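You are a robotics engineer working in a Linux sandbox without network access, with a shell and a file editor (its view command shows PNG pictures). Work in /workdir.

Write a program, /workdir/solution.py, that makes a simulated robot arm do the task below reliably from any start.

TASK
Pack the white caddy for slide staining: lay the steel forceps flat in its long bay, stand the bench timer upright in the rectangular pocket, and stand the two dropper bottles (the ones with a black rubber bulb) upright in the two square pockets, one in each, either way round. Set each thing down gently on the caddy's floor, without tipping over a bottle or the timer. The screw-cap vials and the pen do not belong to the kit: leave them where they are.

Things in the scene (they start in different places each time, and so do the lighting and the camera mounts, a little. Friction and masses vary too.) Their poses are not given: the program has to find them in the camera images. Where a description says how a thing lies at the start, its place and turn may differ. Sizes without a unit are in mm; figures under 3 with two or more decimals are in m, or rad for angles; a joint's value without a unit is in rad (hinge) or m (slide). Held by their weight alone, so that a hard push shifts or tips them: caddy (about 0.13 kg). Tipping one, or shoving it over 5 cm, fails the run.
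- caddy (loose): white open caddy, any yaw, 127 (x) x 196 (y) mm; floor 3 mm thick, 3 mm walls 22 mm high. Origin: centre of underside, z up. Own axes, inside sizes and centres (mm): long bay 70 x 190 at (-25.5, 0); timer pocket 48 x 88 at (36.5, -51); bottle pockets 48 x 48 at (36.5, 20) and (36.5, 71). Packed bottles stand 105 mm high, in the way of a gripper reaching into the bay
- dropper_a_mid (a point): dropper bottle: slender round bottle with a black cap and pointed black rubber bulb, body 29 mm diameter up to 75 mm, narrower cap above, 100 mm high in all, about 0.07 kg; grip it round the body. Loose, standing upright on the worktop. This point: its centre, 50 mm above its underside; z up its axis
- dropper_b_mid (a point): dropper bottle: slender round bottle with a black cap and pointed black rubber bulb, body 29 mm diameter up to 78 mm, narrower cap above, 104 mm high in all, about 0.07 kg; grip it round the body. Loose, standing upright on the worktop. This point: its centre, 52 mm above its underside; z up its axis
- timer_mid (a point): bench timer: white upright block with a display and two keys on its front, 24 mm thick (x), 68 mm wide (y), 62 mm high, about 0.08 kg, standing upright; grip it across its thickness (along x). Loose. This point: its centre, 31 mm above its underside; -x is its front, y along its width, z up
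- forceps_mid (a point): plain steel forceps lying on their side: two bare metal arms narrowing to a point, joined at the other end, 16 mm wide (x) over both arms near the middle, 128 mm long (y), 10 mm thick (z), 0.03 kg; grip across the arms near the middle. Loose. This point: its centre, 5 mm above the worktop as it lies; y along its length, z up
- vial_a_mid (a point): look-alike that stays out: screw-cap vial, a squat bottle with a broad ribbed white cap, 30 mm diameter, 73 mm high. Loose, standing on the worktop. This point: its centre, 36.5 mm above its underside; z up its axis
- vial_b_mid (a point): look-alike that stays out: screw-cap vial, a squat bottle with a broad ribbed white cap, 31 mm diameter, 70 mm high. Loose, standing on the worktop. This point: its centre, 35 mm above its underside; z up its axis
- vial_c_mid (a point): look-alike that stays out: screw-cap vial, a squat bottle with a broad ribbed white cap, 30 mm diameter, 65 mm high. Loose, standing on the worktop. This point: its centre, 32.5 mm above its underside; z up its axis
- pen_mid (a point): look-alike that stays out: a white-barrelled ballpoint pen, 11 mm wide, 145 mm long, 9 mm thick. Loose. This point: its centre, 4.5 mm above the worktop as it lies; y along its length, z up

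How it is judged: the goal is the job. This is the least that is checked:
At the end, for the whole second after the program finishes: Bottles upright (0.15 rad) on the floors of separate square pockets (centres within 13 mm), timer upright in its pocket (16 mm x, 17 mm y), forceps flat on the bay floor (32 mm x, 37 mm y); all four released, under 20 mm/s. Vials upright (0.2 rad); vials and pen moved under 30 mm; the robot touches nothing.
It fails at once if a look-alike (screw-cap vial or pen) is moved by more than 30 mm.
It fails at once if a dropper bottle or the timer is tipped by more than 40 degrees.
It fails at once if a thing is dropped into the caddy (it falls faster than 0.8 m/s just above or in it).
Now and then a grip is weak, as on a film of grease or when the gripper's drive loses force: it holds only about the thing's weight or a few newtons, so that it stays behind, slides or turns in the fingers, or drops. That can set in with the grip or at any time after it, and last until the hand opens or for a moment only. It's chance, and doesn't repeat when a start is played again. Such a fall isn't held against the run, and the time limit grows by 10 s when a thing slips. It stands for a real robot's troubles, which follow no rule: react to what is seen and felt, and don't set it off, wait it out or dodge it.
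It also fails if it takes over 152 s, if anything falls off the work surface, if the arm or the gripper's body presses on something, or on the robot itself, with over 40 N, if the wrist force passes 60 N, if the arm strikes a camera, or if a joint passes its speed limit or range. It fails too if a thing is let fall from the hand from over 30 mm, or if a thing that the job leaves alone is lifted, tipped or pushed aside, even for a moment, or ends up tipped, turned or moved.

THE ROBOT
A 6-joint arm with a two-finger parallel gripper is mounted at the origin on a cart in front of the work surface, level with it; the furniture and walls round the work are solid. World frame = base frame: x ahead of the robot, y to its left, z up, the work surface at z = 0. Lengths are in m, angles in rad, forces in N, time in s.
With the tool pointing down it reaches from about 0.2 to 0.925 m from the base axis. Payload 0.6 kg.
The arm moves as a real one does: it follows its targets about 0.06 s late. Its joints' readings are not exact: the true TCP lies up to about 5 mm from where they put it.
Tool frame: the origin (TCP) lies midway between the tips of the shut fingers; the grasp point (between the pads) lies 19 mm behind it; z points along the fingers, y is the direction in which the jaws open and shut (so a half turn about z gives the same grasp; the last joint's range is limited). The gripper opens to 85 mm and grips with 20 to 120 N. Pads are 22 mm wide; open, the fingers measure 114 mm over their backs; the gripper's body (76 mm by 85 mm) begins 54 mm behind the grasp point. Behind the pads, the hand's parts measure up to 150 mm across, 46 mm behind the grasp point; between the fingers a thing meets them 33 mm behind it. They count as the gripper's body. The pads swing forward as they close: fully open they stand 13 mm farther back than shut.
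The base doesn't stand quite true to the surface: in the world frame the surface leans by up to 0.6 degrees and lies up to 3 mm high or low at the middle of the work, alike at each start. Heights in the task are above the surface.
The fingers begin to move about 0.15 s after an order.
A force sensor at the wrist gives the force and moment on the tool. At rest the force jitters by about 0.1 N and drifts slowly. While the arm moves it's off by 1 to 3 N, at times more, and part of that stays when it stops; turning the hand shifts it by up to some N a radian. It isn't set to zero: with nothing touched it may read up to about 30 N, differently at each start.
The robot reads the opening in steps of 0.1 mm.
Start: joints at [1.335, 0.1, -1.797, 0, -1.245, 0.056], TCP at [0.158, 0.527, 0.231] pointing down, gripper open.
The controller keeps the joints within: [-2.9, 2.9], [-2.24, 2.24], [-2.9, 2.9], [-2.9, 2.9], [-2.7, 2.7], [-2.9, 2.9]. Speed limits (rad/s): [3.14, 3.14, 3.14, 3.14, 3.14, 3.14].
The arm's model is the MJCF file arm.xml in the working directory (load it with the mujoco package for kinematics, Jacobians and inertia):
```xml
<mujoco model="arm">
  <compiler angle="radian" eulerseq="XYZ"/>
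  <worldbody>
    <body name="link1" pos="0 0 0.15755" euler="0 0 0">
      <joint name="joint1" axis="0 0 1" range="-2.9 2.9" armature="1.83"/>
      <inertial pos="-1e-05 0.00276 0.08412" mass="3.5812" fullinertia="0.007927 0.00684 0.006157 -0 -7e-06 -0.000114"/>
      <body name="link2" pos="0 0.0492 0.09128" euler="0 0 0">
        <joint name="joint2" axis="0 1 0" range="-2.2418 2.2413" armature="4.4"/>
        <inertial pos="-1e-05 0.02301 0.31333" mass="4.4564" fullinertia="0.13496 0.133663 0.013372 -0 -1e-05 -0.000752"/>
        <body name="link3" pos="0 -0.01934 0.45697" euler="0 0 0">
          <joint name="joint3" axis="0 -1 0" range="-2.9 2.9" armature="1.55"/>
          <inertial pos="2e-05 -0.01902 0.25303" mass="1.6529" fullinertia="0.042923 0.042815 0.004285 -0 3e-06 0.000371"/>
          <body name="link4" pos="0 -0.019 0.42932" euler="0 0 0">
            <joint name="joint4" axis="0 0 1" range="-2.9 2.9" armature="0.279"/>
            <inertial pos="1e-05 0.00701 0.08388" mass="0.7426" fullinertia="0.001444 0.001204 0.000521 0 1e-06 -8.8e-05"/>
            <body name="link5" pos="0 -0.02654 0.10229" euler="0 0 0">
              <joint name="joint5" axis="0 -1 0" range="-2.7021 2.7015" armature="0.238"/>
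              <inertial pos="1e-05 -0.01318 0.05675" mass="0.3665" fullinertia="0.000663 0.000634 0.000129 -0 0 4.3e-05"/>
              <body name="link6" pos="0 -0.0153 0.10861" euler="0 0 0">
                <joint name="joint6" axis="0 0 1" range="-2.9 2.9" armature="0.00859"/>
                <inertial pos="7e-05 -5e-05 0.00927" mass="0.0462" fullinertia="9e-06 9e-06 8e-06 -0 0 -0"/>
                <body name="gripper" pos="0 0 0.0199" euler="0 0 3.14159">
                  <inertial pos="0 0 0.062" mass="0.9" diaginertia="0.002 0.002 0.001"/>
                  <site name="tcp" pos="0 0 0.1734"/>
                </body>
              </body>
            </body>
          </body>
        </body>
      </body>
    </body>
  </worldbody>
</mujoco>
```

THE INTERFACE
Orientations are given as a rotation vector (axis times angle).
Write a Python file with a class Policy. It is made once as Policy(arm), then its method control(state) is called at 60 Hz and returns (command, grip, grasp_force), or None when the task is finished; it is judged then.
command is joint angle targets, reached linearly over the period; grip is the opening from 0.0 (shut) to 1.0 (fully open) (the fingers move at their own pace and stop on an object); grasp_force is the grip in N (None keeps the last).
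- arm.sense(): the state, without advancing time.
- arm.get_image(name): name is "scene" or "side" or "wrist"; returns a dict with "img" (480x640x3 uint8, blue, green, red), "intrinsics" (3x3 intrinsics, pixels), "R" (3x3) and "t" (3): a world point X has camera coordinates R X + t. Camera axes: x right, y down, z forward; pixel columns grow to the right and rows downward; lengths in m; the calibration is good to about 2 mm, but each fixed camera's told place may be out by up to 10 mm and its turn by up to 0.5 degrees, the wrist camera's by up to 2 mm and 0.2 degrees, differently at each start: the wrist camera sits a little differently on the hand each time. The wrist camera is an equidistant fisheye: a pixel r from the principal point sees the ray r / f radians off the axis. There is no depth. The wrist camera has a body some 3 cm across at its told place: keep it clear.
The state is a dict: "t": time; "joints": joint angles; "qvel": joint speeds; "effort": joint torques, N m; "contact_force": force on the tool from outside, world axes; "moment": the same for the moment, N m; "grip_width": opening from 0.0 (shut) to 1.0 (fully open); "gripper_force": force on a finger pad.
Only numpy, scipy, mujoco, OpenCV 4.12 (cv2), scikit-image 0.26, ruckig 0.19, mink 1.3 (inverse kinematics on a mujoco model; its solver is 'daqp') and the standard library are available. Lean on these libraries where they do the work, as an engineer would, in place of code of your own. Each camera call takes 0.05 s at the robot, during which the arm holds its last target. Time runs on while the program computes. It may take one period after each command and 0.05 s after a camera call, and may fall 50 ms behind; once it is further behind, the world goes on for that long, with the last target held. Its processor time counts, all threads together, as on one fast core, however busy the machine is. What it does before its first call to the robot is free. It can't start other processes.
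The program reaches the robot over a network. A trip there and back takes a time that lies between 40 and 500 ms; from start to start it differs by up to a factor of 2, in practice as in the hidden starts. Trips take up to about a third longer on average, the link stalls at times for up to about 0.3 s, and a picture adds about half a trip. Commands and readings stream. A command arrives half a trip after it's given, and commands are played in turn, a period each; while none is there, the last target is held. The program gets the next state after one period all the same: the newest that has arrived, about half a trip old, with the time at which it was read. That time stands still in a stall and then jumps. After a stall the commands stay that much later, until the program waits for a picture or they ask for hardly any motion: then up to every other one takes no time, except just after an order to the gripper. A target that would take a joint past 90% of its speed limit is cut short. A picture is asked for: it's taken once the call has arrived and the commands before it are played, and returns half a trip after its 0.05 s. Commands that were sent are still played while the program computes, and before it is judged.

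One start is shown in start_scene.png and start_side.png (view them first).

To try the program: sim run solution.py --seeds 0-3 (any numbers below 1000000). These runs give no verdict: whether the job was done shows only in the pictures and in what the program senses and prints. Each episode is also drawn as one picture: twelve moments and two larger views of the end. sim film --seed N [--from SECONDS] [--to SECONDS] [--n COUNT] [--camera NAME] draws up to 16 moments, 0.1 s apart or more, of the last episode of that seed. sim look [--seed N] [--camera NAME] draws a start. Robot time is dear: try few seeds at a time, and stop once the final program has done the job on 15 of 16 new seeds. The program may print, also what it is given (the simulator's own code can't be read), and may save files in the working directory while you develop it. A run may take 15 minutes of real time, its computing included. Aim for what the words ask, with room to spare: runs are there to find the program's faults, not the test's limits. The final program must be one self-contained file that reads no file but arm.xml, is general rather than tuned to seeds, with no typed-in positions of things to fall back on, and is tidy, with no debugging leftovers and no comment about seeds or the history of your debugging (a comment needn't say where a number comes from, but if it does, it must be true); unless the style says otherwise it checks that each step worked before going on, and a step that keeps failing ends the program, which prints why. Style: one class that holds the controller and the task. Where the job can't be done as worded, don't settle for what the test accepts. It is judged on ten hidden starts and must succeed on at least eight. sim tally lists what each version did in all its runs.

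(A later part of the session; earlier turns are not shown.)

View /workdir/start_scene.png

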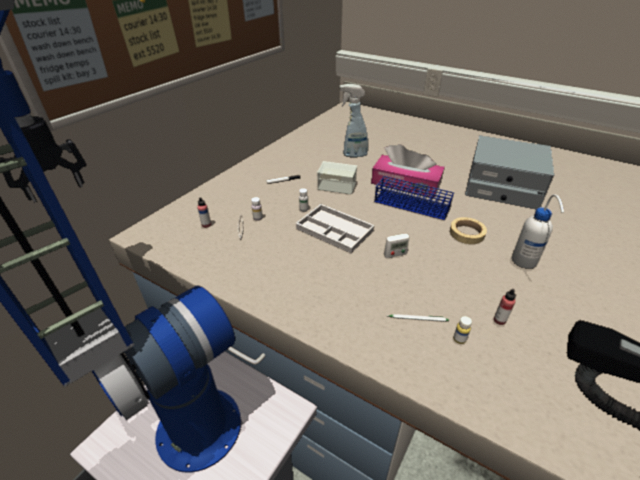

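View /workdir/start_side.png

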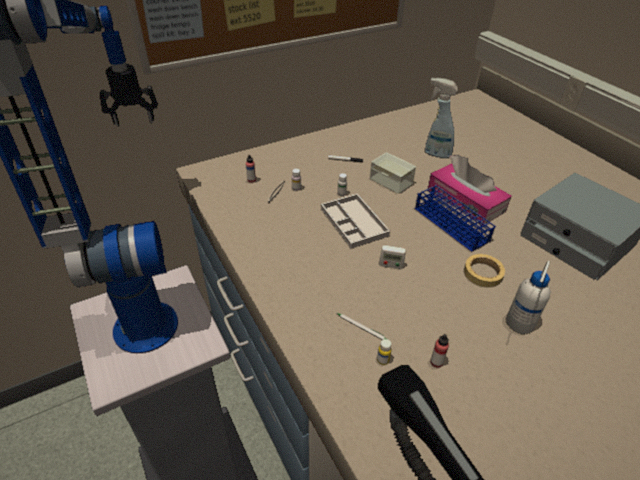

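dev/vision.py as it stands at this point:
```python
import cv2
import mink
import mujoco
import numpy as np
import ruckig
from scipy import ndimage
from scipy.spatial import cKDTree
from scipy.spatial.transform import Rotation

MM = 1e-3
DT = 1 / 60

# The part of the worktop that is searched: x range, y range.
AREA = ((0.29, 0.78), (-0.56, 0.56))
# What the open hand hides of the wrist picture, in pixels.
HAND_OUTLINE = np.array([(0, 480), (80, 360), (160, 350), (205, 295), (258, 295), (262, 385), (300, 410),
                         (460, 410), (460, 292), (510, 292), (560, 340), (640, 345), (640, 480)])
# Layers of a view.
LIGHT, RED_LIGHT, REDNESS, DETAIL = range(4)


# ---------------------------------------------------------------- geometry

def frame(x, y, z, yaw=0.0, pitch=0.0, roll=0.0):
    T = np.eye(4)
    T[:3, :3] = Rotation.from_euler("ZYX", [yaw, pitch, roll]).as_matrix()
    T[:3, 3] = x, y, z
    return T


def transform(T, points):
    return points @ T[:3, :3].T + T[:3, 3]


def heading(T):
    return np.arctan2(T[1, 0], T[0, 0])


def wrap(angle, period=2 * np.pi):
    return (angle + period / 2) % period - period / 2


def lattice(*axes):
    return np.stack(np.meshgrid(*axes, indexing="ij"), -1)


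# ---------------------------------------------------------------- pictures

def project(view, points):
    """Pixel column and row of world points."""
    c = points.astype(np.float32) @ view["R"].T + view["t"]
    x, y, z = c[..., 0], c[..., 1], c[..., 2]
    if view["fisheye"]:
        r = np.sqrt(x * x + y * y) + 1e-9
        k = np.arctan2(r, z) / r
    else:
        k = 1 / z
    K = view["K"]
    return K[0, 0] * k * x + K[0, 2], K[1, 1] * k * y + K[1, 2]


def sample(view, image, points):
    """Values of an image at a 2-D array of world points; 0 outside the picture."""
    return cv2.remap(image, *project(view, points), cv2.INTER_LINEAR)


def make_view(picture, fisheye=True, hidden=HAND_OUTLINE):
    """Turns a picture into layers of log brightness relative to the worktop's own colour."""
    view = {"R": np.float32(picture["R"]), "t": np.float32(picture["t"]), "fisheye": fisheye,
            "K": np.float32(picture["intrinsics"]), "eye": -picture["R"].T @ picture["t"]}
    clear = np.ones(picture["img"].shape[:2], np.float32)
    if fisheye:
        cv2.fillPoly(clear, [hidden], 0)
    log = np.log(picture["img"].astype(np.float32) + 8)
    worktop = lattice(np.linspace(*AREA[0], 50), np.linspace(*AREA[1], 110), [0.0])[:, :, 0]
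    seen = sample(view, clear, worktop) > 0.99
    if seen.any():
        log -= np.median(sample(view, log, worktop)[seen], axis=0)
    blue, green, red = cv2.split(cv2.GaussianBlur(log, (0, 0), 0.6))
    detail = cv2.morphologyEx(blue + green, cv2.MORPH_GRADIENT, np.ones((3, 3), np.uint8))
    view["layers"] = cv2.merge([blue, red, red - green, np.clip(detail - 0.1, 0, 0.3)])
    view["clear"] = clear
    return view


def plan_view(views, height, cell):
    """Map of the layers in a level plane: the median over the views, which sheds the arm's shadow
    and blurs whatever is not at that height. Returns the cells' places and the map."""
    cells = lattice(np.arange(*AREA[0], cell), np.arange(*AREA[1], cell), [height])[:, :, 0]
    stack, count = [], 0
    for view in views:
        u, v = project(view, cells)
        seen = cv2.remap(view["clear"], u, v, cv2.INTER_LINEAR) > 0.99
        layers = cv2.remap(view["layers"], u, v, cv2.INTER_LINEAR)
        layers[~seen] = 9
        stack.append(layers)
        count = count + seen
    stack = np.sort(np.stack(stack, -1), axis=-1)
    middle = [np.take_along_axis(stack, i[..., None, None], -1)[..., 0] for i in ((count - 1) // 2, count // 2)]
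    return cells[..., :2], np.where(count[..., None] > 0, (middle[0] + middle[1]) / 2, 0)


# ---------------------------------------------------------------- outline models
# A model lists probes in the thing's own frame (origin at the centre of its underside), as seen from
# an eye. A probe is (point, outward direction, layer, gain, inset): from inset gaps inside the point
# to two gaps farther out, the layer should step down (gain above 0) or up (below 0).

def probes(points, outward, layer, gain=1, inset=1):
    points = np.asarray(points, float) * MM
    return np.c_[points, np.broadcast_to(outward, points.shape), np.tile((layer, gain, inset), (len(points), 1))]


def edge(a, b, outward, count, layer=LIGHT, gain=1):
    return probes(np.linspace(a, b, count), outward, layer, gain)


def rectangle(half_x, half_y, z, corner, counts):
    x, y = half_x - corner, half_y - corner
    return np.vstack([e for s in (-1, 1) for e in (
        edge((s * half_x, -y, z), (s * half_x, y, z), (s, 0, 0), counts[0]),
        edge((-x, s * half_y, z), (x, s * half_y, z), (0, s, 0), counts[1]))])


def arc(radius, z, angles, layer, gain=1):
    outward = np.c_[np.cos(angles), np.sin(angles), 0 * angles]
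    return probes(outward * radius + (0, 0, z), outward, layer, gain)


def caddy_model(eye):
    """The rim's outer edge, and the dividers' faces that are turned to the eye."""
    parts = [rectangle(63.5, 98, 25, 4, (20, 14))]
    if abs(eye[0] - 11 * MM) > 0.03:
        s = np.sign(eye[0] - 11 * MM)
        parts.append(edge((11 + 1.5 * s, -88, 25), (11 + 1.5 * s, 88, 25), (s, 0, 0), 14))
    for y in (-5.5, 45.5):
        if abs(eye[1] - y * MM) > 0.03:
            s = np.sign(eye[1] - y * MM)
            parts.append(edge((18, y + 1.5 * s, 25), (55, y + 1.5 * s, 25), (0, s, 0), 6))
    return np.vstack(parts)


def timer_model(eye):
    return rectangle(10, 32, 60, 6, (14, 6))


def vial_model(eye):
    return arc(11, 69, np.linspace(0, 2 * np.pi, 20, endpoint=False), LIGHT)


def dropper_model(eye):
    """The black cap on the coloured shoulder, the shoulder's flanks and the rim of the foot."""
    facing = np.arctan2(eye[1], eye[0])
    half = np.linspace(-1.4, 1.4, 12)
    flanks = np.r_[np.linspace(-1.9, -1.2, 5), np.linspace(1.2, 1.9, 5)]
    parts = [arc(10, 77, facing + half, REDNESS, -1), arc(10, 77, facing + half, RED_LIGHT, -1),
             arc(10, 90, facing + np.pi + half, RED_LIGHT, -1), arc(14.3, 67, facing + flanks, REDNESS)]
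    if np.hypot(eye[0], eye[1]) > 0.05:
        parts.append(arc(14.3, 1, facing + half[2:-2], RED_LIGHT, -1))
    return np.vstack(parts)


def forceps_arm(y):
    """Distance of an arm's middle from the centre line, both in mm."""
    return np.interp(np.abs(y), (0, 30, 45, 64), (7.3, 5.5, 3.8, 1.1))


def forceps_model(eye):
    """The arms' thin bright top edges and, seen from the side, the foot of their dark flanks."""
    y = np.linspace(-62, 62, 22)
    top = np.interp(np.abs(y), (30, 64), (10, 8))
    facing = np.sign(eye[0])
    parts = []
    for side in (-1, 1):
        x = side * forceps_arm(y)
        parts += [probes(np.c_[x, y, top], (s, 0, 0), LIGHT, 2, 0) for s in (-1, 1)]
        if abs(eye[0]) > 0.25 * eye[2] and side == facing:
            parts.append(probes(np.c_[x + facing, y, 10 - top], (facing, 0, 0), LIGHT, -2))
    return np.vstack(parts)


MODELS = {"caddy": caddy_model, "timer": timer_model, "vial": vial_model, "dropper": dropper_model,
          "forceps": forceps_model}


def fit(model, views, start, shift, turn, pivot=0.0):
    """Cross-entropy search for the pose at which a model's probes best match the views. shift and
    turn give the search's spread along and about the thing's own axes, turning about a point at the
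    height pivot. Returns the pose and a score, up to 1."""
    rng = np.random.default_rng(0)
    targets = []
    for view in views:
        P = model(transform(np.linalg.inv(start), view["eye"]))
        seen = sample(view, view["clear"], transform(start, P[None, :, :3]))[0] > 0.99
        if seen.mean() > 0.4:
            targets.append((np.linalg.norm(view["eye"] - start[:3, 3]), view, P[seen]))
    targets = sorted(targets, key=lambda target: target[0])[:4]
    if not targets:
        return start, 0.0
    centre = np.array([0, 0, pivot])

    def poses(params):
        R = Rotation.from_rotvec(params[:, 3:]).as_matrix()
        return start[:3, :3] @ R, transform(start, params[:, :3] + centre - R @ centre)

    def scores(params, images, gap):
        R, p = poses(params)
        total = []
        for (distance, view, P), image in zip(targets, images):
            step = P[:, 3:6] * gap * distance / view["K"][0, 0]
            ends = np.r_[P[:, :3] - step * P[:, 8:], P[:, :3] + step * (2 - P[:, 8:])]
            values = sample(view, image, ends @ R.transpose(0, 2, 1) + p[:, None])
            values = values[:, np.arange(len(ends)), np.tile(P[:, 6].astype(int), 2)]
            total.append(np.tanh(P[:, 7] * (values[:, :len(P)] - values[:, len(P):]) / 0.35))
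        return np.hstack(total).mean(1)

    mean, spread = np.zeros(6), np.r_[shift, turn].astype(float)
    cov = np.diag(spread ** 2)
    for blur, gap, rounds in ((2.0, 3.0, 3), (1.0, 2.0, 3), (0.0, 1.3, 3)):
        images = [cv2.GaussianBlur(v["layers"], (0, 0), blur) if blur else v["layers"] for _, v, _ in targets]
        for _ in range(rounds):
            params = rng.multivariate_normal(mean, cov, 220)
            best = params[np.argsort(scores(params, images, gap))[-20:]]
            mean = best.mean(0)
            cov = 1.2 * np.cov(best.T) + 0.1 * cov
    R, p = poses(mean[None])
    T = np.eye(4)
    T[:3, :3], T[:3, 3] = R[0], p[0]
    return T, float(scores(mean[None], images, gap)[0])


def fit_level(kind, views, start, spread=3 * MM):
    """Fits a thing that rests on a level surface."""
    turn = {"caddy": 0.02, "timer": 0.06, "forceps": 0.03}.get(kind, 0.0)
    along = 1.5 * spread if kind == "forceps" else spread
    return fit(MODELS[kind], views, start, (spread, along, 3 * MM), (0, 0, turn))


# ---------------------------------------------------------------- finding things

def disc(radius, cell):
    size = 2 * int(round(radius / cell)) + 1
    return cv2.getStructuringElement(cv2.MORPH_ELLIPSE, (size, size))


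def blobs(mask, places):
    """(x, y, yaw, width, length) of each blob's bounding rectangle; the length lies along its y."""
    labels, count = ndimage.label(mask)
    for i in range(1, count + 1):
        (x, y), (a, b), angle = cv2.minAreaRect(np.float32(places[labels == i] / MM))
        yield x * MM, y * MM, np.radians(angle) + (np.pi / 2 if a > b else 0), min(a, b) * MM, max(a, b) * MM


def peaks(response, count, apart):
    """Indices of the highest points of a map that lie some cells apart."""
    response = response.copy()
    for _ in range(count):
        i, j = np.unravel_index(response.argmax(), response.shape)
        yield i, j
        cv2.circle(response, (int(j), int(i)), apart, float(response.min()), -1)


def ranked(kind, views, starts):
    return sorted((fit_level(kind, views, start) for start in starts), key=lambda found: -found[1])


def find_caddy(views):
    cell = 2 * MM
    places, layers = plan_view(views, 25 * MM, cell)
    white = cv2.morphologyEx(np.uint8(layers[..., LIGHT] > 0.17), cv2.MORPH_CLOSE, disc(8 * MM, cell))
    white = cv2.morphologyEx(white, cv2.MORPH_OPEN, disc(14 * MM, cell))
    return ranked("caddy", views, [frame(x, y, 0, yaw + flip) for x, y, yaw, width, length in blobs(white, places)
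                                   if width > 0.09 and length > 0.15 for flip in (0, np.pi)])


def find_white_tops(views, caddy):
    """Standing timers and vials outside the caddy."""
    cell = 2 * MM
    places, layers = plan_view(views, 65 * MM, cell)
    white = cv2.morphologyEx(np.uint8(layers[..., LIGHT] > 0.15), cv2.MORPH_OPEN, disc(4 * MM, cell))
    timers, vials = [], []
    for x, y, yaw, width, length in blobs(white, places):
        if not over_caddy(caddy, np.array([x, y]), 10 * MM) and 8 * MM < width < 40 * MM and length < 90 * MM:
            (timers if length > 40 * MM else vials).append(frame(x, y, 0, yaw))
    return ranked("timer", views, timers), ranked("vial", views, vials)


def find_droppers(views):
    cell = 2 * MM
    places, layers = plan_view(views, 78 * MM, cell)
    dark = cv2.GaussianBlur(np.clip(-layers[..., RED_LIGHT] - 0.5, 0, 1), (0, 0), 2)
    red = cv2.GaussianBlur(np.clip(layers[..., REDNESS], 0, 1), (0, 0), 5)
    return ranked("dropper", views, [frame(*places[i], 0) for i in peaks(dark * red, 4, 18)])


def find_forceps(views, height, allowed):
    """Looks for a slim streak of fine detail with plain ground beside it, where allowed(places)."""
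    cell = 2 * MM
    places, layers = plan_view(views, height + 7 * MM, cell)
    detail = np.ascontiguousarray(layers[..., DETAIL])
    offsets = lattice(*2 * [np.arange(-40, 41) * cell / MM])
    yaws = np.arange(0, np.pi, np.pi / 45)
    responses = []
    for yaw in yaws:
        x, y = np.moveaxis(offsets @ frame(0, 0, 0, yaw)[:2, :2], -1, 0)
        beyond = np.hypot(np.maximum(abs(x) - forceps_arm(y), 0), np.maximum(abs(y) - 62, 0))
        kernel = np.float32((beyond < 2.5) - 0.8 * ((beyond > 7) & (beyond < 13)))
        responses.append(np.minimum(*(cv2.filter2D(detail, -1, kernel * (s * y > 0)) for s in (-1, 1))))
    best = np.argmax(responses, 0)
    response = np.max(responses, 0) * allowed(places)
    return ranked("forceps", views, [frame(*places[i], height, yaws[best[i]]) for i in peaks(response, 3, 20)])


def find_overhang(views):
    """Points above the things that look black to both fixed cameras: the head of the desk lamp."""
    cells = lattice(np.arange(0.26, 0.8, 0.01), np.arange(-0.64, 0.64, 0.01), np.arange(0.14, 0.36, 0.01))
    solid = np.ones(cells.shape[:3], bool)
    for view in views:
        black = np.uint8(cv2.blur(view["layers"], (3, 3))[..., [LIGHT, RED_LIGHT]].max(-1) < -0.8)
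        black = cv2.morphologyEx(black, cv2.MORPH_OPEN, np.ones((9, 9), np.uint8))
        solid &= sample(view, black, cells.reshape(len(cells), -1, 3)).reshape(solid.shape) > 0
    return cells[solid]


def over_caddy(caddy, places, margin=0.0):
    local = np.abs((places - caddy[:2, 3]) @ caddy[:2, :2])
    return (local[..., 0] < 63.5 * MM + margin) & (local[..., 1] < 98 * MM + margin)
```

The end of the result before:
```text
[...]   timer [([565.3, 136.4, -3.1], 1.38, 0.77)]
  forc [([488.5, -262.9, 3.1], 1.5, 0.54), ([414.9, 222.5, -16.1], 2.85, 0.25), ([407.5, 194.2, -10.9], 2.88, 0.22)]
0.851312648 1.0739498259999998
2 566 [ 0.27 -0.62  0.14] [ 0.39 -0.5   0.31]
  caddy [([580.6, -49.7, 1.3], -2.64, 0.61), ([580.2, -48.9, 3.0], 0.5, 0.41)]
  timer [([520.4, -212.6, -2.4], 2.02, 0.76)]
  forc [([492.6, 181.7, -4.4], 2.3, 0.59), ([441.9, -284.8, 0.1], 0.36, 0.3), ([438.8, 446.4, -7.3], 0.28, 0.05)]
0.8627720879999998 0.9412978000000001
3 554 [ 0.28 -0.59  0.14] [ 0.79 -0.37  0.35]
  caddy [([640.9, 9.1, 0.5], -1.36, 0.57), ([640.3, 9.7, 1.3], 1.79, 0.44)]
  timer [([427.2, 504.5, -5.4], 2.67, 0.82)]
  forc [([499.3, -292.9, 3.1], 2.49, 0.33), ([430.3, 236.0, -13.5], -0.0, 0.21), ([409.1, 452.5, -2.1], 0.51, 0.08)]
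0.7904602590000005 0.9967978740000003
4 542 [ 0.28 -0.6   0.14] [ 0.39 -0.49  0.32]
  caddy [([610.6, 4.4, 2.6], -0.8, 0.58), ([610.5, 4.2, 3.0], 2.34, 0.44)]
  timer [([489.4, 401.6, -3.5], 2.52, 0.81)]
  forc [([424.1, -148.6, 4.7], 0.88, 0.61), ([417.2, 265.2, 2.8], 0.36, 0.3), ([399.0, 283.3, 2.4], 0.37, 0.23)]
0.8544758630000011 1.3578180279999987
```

```bash
cd /workdir; python - <<'E'
s=open('dev/vision.py').read()
def rep(a,b):
    global s
    assert s.count(a)==1,a
    s=s.replace(a,b)
rep('''    return cells[solid]
''','''    labels, _ = ndimage.label(solid)
    return cells[solid & (np.bincount(labels.ravel())[labels] > 100)]
''')
rep('def find_droppers','''def find_pens(views, caddy):
    """Slim white things that lie on the worktop."""
    places, layers = plan_view(views, 7 * MM, 2 * MM)
    white = (layers[..., LIGHT] > 0.15) & ~over_caddy(caddy, places, 12 * MM)
    white = cv2.morphologyEx(np.uint8(white), cv2.MORPH_OPEN, np.ones((2, 2), np.uint8))
    return [frame(x, y, 0, yaw) for x, y, yaw, width, length in blobs(white, places)
            if width < 13 * MM and length > 80 * MM]


def find_droppers''')
open('dev/vision.py','w').write(s)
E
cat > dev/ctl.py <<'E'


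# ---------------------------------------------------------------- shapes

# Width (x), length (y) and height.
SIZE = {"forceps": (16, 128, 10), "timer": (24, 68, 62), "dropper": (29, 29, 104), "vial": (31, 31, 73),
        "pen": (11, 160, 9)}
# Height of the TCP above a thing's underside as it is gripped.
GRIP_HEIGHT = {"forceps": 1.5 * MM, "timer": 32 * MM, "dropper": 57 * MM}
GRIP_FORCE = 35.0
# Places in the caddy (x, y), and how far from them a thing may stand.
SLOTS = {"forceps": [(-25.5, 0), (-25.5, -20)], "timer": [(36.5, -51)], "dropper": [(36.5, 71), (36.5, 20)]}
SLACK = {"forceps": (27, 32), "timer": (12, 11), "dropper": (10, 10)}
FLOOR = 3 * MM
# The least score at which a fit is believed.
SURE = {"caddy": 0.3, "forceps": 0.28, "timer": 0.4, "dropper": 0.5, "vial": 0.4}
FULL_OPENING = 85 * MM
HOVER = 0.145
CARRY_GAP = 50 * MM


def solid(kind, T):
    """Points that fill a thing's volume."""
    if kind == "caddy":
        walls = [np.linspace((x, -97, 25), (x, 97, 25), 40) for x in (-62, 11, 62)]
        walls += [np.linspace((x, y, 25), (62, y, 25), 26) for x, y in ((-62, -97), (-62, 97), (11, -5.5), (11, 45.5))]
        return transform(T, np.vstack(walls) * MM)
    width, length, height = SIZE[kind]
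    levels = np.linspace(0, height, height // 8 + 2)
    if kind in ("dropper", "vial"):
        turn, z = lattice(np.linspace(0, 2 * np.pi, 16, endpoint=False), levels).reshape(-1, 2).T
        radius = np.interp(z, (79, 80, 92, 104), (width / 2, 10, 10, 4))
        points = np.c_[radius * np.cos(turn), radius * np.sin(turn), z]
    else:
        points = lattice([-width / 2, 0, width / 2], np.linspace(-length / 2, length / 2, length // 6), levels)
    return transform(T, points.reshape(-1, 3) * MM)


def tool_frame(pose):
    """A pose is (x, y, z, yaw, pitch) of the TCP; at pitch 0 the tool points down."""
    return frame(*pose, roll=np.pi)


def hand_clearance(pose, opening, points):
    """Distance of the hand from points, on its straight way in along the tool's axis."""
    x, y, z = transform(np.linalg.inv(tool_frame(pose)), points).T / MM
    half = opening / MM / 2
    # Fingers, finger links, knuckles, body and camera: centre x, y; half sizes x, y; distance behind the TCP.
    parts = np.array([(0, 0, 12, half + 15, 0), (0, 0, 20, half + 30, 36), (0, 0, 20, 65 + half / 4, 58),
                      (0, 0, 40, 43, 72), (62, -19, 28, 20, 122)])[:, :, None]
    gaps = np.stack([abs(x - parts[:, 0]) - parts[:, 2], abs(y - parts[:, 1]) - parts[:, 3], z + parts[:, 4]])
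    return (np.linalg.norm(np.maximum(gaps, 0), axis=0) + np.minimum(gaps.max(0), 0)).min() * MM


def pad_setback(opening):
    """How far the fingertips stand behind the TCP: they swing on links some 57 mm long."""
    return 56.9 * MM - np.sqrt((57.1 * MM) ** 2 - (opening / 2 - 4.9 * MM) ** 2)


class Policy:
    """Packs the caddy. Every action is a generator that yields one command per control period."""

    def __init__(self, arm):
        self.arm = arm
        model = mujoco.MjModel.from_xml_path("arm.xml")
        self.commanded = mink.Configuration(model)
        self.scratch = mink.Configuration(model)
        self.tcp_task = mink.FrameTask("tcp", "site", position_cost=1.0, orientation_cost=0.5)
        self.state = None
        self.pose = None
        self.opening = FULL_OPENING
        self.caddy = None
        self.overhang = None
        self.look_alikes = []
        self.kit = []
        self.steps = self.run()

    def control(self, state):
        self.state = state
        try:
            return next(self.steps, None)
        except RuntimeError as reason:
            print(f"Stopped at {state['t']:.1f} s: {reason}")
            return None

    def report(self, text):
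        print(f"{self.state['t']:6.1f} s  {text}")

    # ------------------------------------------------------------ arm and gripper

    def measured_tool(self):
        self.scratch.update(np.asarray(self.state["joints"], float))
        return self.scratch.get_transform_frame_to_world("tcp", "site").as_matrix()

    def width(self):
        return self.state["grip_width"] * FULL_OPENING

    def command(self, pose=None):
        if pose is not None:
            self.pose = np.array(pose, float)
            self.tcp_task.set_target(mink.SE3.from_matrix(tool_frame(self.pose)))
            for _ in range(2):
                velocity = mink.solve_ik(self.commanded, [self.tcp_task], DT, "daqp", damping=1e-8)
                self.commanded.integrate_inplace(velocity, DT)
        return self.commanded.q.copy(), self.opening / FULL_OPENING, GRIP_FORCE

    def hold(self, seconds):
        for _ in range(round(seconds / DT)):
            yield self.command()

    def settle(self):
        """Waits until the readings show the arm at rest on its target."""
        calm = 0
        for _ in range(120):
            yield self.command()
            there = np.abs(self.state["joints"] - self.commanded.q).max() < 0.003
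            calm = calm + 1 if there and np.abs(self.state["qvel"]).max() < 0.02 else 0
            if calm >= 4:
                return

    def follow(self, path, speed, acceleration, alarm=None):
        """Follows a list of poses, and brakes if alarm() turns true. Returns whether it got through."""
        path = np.asarray(path, float)
        steps = np.diff(path, axis=0)
        turning = np.linalg.norm(steps[:, 3:], axis=1) * speed / 1.5
        distance = np.r_[0, np.cumsum(np.hypot(np.linalg.norm(steps[:, :3], axis=1), turning) + 1e-9)]
        planner, now, then = ruckig.Ruckig(1, DT), ruckig.InputParameter(1), ruckig.OutputParameter(1)
        now.target_position = [distance[-1]]
        now.max_velocity, now.max_acceleration, now.max_jerk = [speed], [acceleration], [10 * acceleration]
        alarmed, result = False, ruckig.Result.Working
        while result == ruckig.Result.Working:
            if alarm and not alarmed and alarm():
                alarmed = True
                now.control_interface = ruckig.ControlInterface.Velocity
                now.max_acceleration, now.max_jerk = [2.0], [40.0]
            result = planner.update(now, then)
            then.pass_to_input(now)
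            yield self.command([np.interp(then.new_position[0], distance, column) for column in path.T])
        return not alarmed

    def move(self, pose, speed=0.45, acceleration=1.2, alarm=None):
        return (yield from self.follow([self.pose, pose], speed, acceleration, alarm))

    def at_height(self, z):
        return np.r_[self.pose[:2], z, self.pose[3:]]

    def travel(self, pose):
        """Moves the empty hand to a pose above the things, over the lamp if that is in the way."""
        if self.pose[2] < HOVER - 5 * MM:
            yield from self.move(self.at_height(HOVER), 0.25)
        way = np.linspace(self.pose, pose, 12)[1:-1]
        if len(self.overhang) and min(hand_clearance(p, FULL_OPENING, self.overhang) for p in way) < 10 * MM:
            z = self.overhang[:, 2].max() + 20 * MM
            yield from self.move(self.at_height(z))
            yield from self.move(np.r_[pose[:2], z, pose[3:]])
        yield from self.move(pose)

    def bump_alarm(self, limit=8.0):
        rest = np.array(self.state["contact_force"])
        return lambda: np.linalg.norm(self.state["contact_force"] - rest) > limit

    def touch_down(self, lowest):
        """Creeps down until the wrist feels contact, and takes the load off again. The target never
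        gets far ahead of the readings, which bounds the force. Returns whether there was contact."""
        yield from self.settle()
        rest = []
        for _ in range(8):
            yield self.command()
            rest.append(self.state["contact_force"][2])
        sag = self.measured_tool()[2, 3] - self.pose[2]
        for _ in range(round(20 / DT)):
            z = self.measured_tool()[2, 3]
            if self.state["contact_force"][2] - np.mean(rest) > 2.0:
                yield from self.move(self.at_height(z), 0.02)
                return True
            if z - sag < lowest:
                break
            yield self.command(self.at_height(min(self.pose[2], max(self.pose[2] - 4 * MM * DT, z - sag - 1.2 * MM))))
        return False

    def set_opening(self, opening):
        """Orders an opening and waits until the fingers have reached it or stopped on something."""
        self.opening = opening
        widths = []
        for _ in range(round(2.5 / DT)):
            yield self.command()
            widths.append((self.state["t"], self.width()))
            recent = [w for t, w in widths if t > self.state["t"] - 0.15]
            stopped = len(widths) > 30 and len(recent) > 4 and np.ptp(recent) < 0.25 * MM
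            if abs(self.width() - opening) < 1 * MM or (stopped and self.state["gripper_force"] > 0.1 and not opening):
                return

    def look(self):
        yield from self.hold(0.15)
        return make_view(self.arm.get_image("wrist"))

    # ------------------------------------------------------------ planning

    def obstacles(self, apart_from=None):
        things = self.look_alikes + [(t["kind"], t["frame"]) for t in self.kit if t is not apart_from]
        return np.vstack([solid(*thing) for thing in things] + [solid("caddy", self.caddy), self.overhang])

    def best_pose(self, candidates, opening, points):
        """Of the poses that the last joint can reach, the one with room enough and the least turning.
        Returns it and its clearance."""
        options = []
        for x, y, z, yaw, pitch in candidates:
            bearing = np.arctan2(y, x)
            pose = np.array([x, y, z, bearing + wrap(yaw - bearing), pitch])
            twist = abs(pose[3] - bearing)
            if twist < 2.7:
                room = hand_clearance(pose, opening, points)
                outside = max(x + 0.09 * np.cos(yaw) - AREA[0][1], 0)
                options.append((min(room, 25 * MM) - outside - 3 * MM * twist, room, pose))
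        _, room, pose = max(options, key=lambda option: option[0])
        return pose, room

    def approach_opening(self, thing):
        return (SIZE[thing["kind"]][0] + 24) * MM

    def plan_grip(self, thing):
        kind, T = thing["kind"], thing["frame"]
        turns = np.arange(36) * np.pi / 18 if kind == "dropper" else (np.pi / 2, -np.pi / 2)
        candidates = [(*T[:2, 3], T[2, 3] + GRIP_HEIGHT[kind], heading(T) + turn, 0) for turn in turns]
        return self.best_pose(candidates, self.approach_opening(thing), self.obstacles(thing))

    def free_slots(self, thing):
        taken = [t["slot"] for t in self.kit if t is not thing]
        return [slot for slot in SLOTS[thing["kind"]] if slot not in taken]

    def release_opening(self, thing):
        return (SIZE[thing["kind"]][0] + (9 if thing["kind"] == "forceps" else 16)) * MM

    def plan_place(self, thing):
        """The slot, the pose at which the thing meets its floor, and the hand's clearance there."""
        options = []
        for slot in self.free_slots(thing):
            place = transform(self.caddy, np.r_[np.array(slot) * MM, FLOOR + GRIP_HEIGHT[thing["kind"]]])
            candidates = [(*place, heading(self.caddy) + turn, 0) for turn in (np.pi / 2, -np.pi / 2)]
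            options.append((slot, *self.best_pose(candidates, self.release_opening(thing), self.obstacles(thing))))
        return max(options, key=lambda option: min(option[2], 5 * MM))

    def plan_carry(self, thing, goal):
        """A smooth way that passes beside the standing things, or above them if there is none.
        Returns the path at its carrying height."""
        points = self.obstacles(thing)
        tall = cKDTree(points[points[:, 2] > CARRY_GAP - 10 * MM, :2])
        reach = max(SIZE[thing["kind"]][1] * MM / 2, 30 * MM)
        s = np.linspace(0, 1, 80)[:, None]
        straight = self.pose + s * (goal - self.pose)
        across = np.array([self.pose[1] - goal[1], goal[0] - self.pose[0]])
        across /= np.linalg.norm(across) + 1e-9
        outline = solid(thing["kind"], frame(0, 0, 0, np.pi / 2))[:, :2]
        outline = np.array([(x, y) for x in np.linspace(-1, 1, 7) * np.abs(outline[:, 0]).max() for y in (-0.02, 0.02)])
        outline = outline[:, 0] + 1j * outline[:, 1]
        best = None
        for a, b in lattice(*2 * [np.linspace(-0.24, 0.24, 13)]).reshape(-1, 2):
            path = straight.copy()
            path[:, :2] += 3 * s * (1 - s) * (a * (1 - s) + b * s) * across
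            swept = (path[:, :1] + 1j * path[:, 1:2]) + outline * np.exp(1j * path[:, 3:4])
            room = tall.query(np.stack([swept.real, swept.imag], -1))[0].min(1)
            outside = np.maximum(AREA[0][0] + 0.06 - path[:, 0], 0) + np.maximum(path[:, 0] - AREA[0][1] + reach, 0)
            length = np.linalg.norm(np.diff(path[:, :2], axis=0), axis=1).sum()
            cost = length * (1 + 600 * np.mean(np.maximum(0.06 - room, 0) ** 2) + 30 * outside.mean())
            cost += room.min() < 10 * MM
            if best is None or cost < best[0]:
                best = cost, room.min(), path
        _, room, path = best
        path[:, 2] = goal[2] + (CARRY_GAP if room >= 10 * MM else 0.12)
        if thing["kind"] == "forceps" and min(hand_clearance(p, self.width(), points) for p in path[::4]) < 8 * MM:
            path[:, 2] = goal[2] + 0.12
        return path

    # ------------------------------------------------------------ seeing

    def survey(self):
        """Finds the caddy, the kit and the look-alikes from a row of wrist pictures."""
        self.overhang = find_overhang([make_view(self.arm.get_image(name), False) for name in ("scene", "side")])
        views = []
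        for i, y in enumerate(np.linspace(0.45, -0.39, 7)):
            yield from self.travel(np.array([0.53 - 0.07 * (i % 2), y, 0.31, 0, 0]))
            views.append((yield from self.look()))
        self.caddy, = self.believed("caddy", find_caddy(views), 1)
        timers, vials = find_white_tops(views, self.caddy)
        pens = find_pens(views, self.caddy)
        self.look_alikes = [("vial", T) for T, score in vials if score > SURE["vial"]] + [("pen", T) for T in pens]

        def open_ground(places):
            free = ~over_caddy(self.caddy, places, 10 * MM)
            for pen in pens:
                local = np.abs((places - pen[:2, 3]) @ pen[:2, :2])
                free &= (local[..., 0] > 15 * MM) | (local[..., 1] > 85 * MM)
            return free

        found = {"forceps": (find_forceps(views, 0, open_ground), 1), "timer": (timers, 1),
                 "dropper": (find_droppers(views), 2)}
        self.kit = [{"kind": kind, "frame": T, "slot": None, "tries": 0}
                    for kind in found for T in self.believed(kind, *found[kind])]

    def believed(self, kind, fits, count):
        if len(fits) < count or fits[count - 1][1] < SURE[kind]:
            raise RuntimeError(f"cannot find the {kind}")
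        return [T for T, _ in fits[:count]]

    def stereo(self, pose):
        """Two close pictures: one from beside a hovering pose, one from the pose itself."""
        self.opening = FULL_OPENING
        beside = [np.r_[transform(frame(*pose[:4]), np.array([-0.05, side, 0])), pose[3:]] for side in (-0.06, 0.06)]
        points = self.obstacles()
        first = max(beside, key=lambda p: min(hand_clearance(p, FULL_OPENING, points), 0.03)
                    - 0.02 * np.linalg.norm(p[:2] - self.pose[:2]))
        views = []
        for viewpoint in (first, pose):
            yield from self.travel(viewpoint)
            views.append((yield from self.look()))
        return views

    def measure_caddy(self):
        x, y = self.caddy[:2, 3]
        views = yield from self.stereo(np.array([x, y, HOVER + 0.04, np.arctan2(y, x), 0]))
        self.caddy, = self.believed("caddy", [fit_level("caddy", views, self.caddy)], 1)

    # ------------------------------------------------------------ the task

    def pick(self, thing):
        kind = thing["kind"]
        grip, _ = self.plan_grip(thing)
        views = yield from self.stereo(np.r_[grip[:2], HOVER, grip[3:]])
        T, score = fit_level(kind, views, thing["frame"])
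        if score < SURE[kind]:
            return "it is not where it was seen"
        thing["frame"] = T
        grip, room = self.plan_grip(thing)
        if room < 0:
            return "there is no room for the hand"
        self.opening = self.approach_opening(thing)
        yield from self.move(np.r_[grip[:2], HOVER, grip[3:]])
        yield from self.set_opening(self.opening)
        early = 4 * MM if kind == "forceps" else 0
        if not (yield from self.move(self.at_height(grip[2] + early), 0.1, 0.5, self.bump_alarm())):
            return "the hand met something on the way down"
        if kind == "forceps":
            if not (yield from self.touch_down(grip[2] - 12 * MM)):
                return "the worktop was not felt"
            T[2, 3] = self.pose[2] + pad_setback(self.opening)
            yield from self.move(self.at_height(T[2, 3] + GRIP_HEIGHT[kind]), 0.05)
        yield from self.settle()
        yield from self.set_opening(0)
        if abs(self.width() - SIZE[kind][0] * MM) > 6 * MM:
            return f"the fingers closed to {self.width() / MM:.1f} mm"
        yield from self.look()

    def place(self, thing):
        kind = thing["kind"]
        held = self.width()

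        def slipped():
            return self.width() < held - 2 * MM

        slot, goal, _ = self.plan_place(thing)
        path = self.plan_carry(thing, goal)
        if not (yield from self.move(path[0], 0.1, 0.5, slipped)):
            return "it slipped"
        yield from self.look()
        if not (yield from self.follow(path, 0.15, 0.5, slipped)):
            return "it slipped"
        yield from self.look()
        bumped = self.bump_alarm(5.0)
        if not (yield from self.move(self.at_height(goal[2] + 5 * MM), 0.05, 0.4, lambda: slipped() or bumped())):
            return "it slipped"
        if not (yield from self.touch_down(goal[2] - 8 * MM)):
            return "the floor was not felt"
        self.report(f"contact {(self.pose[2] - goal[2]) / MM:.1f}")
        yield from self.set_opening(self.release_opening(thing))
        yield from self.move(self.at_height(HOVER + 0.02), 0.15, 0.6)
        yield from self.set_opening(FULL_OPENING)
        views = [(yield from self.look())]
        T, score = fit_level(kind, views, self.caddy @ frame(slot[0] * MM, slot[1] * MM, FLOOR))
        thing["frame"], thing["slot"] = T, slot
        self.report(f"{kind} {score:.2f} {transform(np.linalg.inv(self.caddy), T[:3, 3]) / MM - np.r_[slot, 3]}")

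    def run(self):
        self.commanded.update(np.asarray(self.state["joints"], float))
        T = self.measured_tool()
        self.pose = np.r_[T[:3, 3], heading(T), 0]
        yield from self.survey()
        yield from self.measure_caddy()
        while waiting := [thing for thing in self.kit if thing["slot"] is None]:
            thing = max(waiting, key=lambda t: min(self.plan_grip(t)[1], self.plan_place(t)[2], 4 * MM))
            trouble = (yield from self.pick(thing)) or (yield from self.place(thing))
            if trouble:
                yield from self.hold(2)
                yield from self.look()
                raise RuntimeError(f"{thing['kind']}: {trouble}")
E
cat > dev/hook.py <<'E'


import pickle, glob, time as _time
np.set_printoptions(precision=1, suppress=True)
_Base = Policy
_REC = {'img': [], 'log': [], 'fits': []}
_fl = fit_level
def fit_level(kind, views, start, *a, **k):
    T, s = _fl(kind, views, start, *a, **k)
    _REC['fits'].append((kind, len(_REC['img']), len(views), start, T, s))
    if len(views) < 4: print(f'      fit {kind} {s:.2f} at {T[:3,3]/MM} moved {(T[:3,3]-start[:3,3])/MM} {np.degrees(wrap(heading(T)-heading(start))):.1f}')
    return T, s
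class _Arm:
    def __init__(s, arm, pol): s.a = arm; s.p = pol
    def sense(s): return s.a.sense()
    def get_image(s, n):
        im = s.a.get_image(n); p = s.p
        _REC['img'].append(dict(im, name=n, time=p.state['t'], pose=p.pose.copy(), width=p.width())); return im
class Policy(_Base):
    def __init__(self, arm):
        super().__init__(_Arm(arm, self))
    def control(self, st):
        try: r = super().control(st)
        except Exception:
            import traceback; print(traceback.format_exc()); r = None
        _REC['log'].append(np.r_[st['t'], self.pose, self.opening, st['grip_width'] * .085, st['gripper_force'], st['contact_force'], st['joints'], st['moment']])
        if r is None or st['t'] > 150 + 8:
            n = len(glob.glob('dev/data/run_*')); pickle.dump(_REC, open(f'dev/data/run_{n}.pk', 'wb')); print('saved', n); return None
        return r
    def survey(self):
        yield from super().survey()
        self.report('survey ' + ' '.join(f"{k}{T[:3,3]/MM}" for k, T in [('caddy', self.caddy)] + self.look_alikes + [(t['kind'], t['frame']) for t in self.kit]))
        print('   scores', [(f[0][:4], round(f[-1], 2)) for f in _REC['fits']])
    def pick(self, thing):
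        self.report(f"pick {thing['kind']} room {self.plan_grip(thing)[1]/MM:.0f}")
        r = yield from super().pick(thing)
        self.report(f"width {self.width()/MM:.1f} force {self.state['gripper_force']:.1f} z {self.pose[2]/MM:.1f}")
        return r
E
cat > dev/build.sh <<'E'
cd /workdir; cat dev/vision.py dev/ctl.py > solution.py; cat solution.py dev/hook.py > dev/dbg.py
E
sh dev/build.sh; sim run dev/dbg.py --seeds 5
```

```text
seed 5: ran (69.21 s, 1.91 s of it while the program computed)
  peaks (forces smoothed over 0.04 s; joint_speed as a share of its limit): {'wrist_N': 3.82, 'joint_speed': 0.43}
  printed:
       9.3 s  survey caddy[640.    9.8  -0.4] vial[ 567.9 -331.    -4. ] vial[ 435.7 -410.     5.7] vial[604.7 192.6  -2.8] pen[429.8 242.    0. ] forceps[ 500.6 -292.1    1.7] timer[425.9 505.5  -7.1] dropper[ 580.2 -164.3    1.1] dropper[444.8 431.7  -5.7]
       scores [('cadd', 0.44), ('cadd', 0.67), ('time', 0.74), ('vial', 0.87), ('vial', 0.9), ('vial', 0.81), ('forc', 0.52), ('forc', 0.14), ('forc', 0.03), ('drop', 0.86), ('drop', 0.91), ('drop', 0.23), ('drop', 0.17)]
          fit caddy 0.82 at [640.8  11.   -1.3] moved [ 0.8  1.2 -0.9] -0.1
      13.7 s  pick timer room 12
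          fit timer 0.70 at [425.9 505.2  -8.9] moved [-0.  -0.3 -1.8] 0.1
      19.7 s  width 20.8 force 38.6 z 23.1
      29.2 s  contact 1.2
          fit timer 0.87 at [597.6 -37.4  -5.5] moved [-1.  -2.  -7.2] 0.6
      31.5 s  timer 0.87 [ 1.7 -1.4 -7.2]
      31.5 s  pick dropper room 62
          fit dropper 0.93 at [ 579.7 -163.2    0.7] moved [-0.5  1.1 -0.4] 0.0
      36.3 s  width 27.9 force 34.5 z 57.7
      43.4 s  contact 0.2
          fit dropper 0.96 at [718.4 -10.1   0.8] moved [ 0.5 -0.3 -0.9] 0.0
      45.5 s  dropper 0.96 [ 0.4  0.4 -0.9]
      45.5 s  pick dropper room 86
          fit dropper 0.93 at [444.9 432.   -5.2] moved [0.  0.3 0.5] 0.0
      50.9 s  width 27.9 force 34.5 z 51.8
      60.6 s  contact -2.0
          fit dropper 0.92 at [667.2 -21.   -3.7] moved [-0.8 -0.5 -5.4] 0.0
      62.7 s  dropper 0.92 [ 0.4 -0.9 -5.4]
      62.7 s  pick forceps room -8
          fit forceps 0.75 at [ 502.9 -289.9    1. ] moved [ 2.3  2.1 -0.7] 0.6
      65.4 s  width 85.0 force 0.0 z 145.0
    Stopped at 67.7 s: forceps: there is no room for the hand
    saved 0
seed 5 drawn, picture: /workdir/pics/film_8_5.png
1 run
```

View /workdir/pics/film_8_5.png

```bash
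cd /workdir; cat > dev/imgs.py <<'E'
import pickle,sys,cv2,numpy as np
R=pickle.load(open(f'dev/data/run_{sys.argv[1]}.pk','rb'))['img']
idx=eval(sys.argv[2]) if len(sys.argv)>2 else range(9,len(R))
idx=[i for i in idx if i<len(R)]
O=[]
for i in idx:
    im=R[i]['img'].copy(); cv2.putText(im,f"{i} t={R[i]['time']:.1f} w={R[i]['width']*1e3:.1f}",(5,25),0,.8,(0,255,0),2); O.append(im)
c=3 if len(O)<=12 else 5
while len(O)%c: O.append(O[0]*0)
M=np.vstack([np.hstack(O[i:i+c]) for i in range(0,len(O),c)])
cv2.imwrite('m.png',cv2.resize(M,None,fx=3/c,fy=3/c,interpolation=cv2.INTER_AREA))
E
python dev/imgs.py 0 "[12,13,14,15,16,19,20,21,22,27,28,30]"
```

View /workdir/m.png

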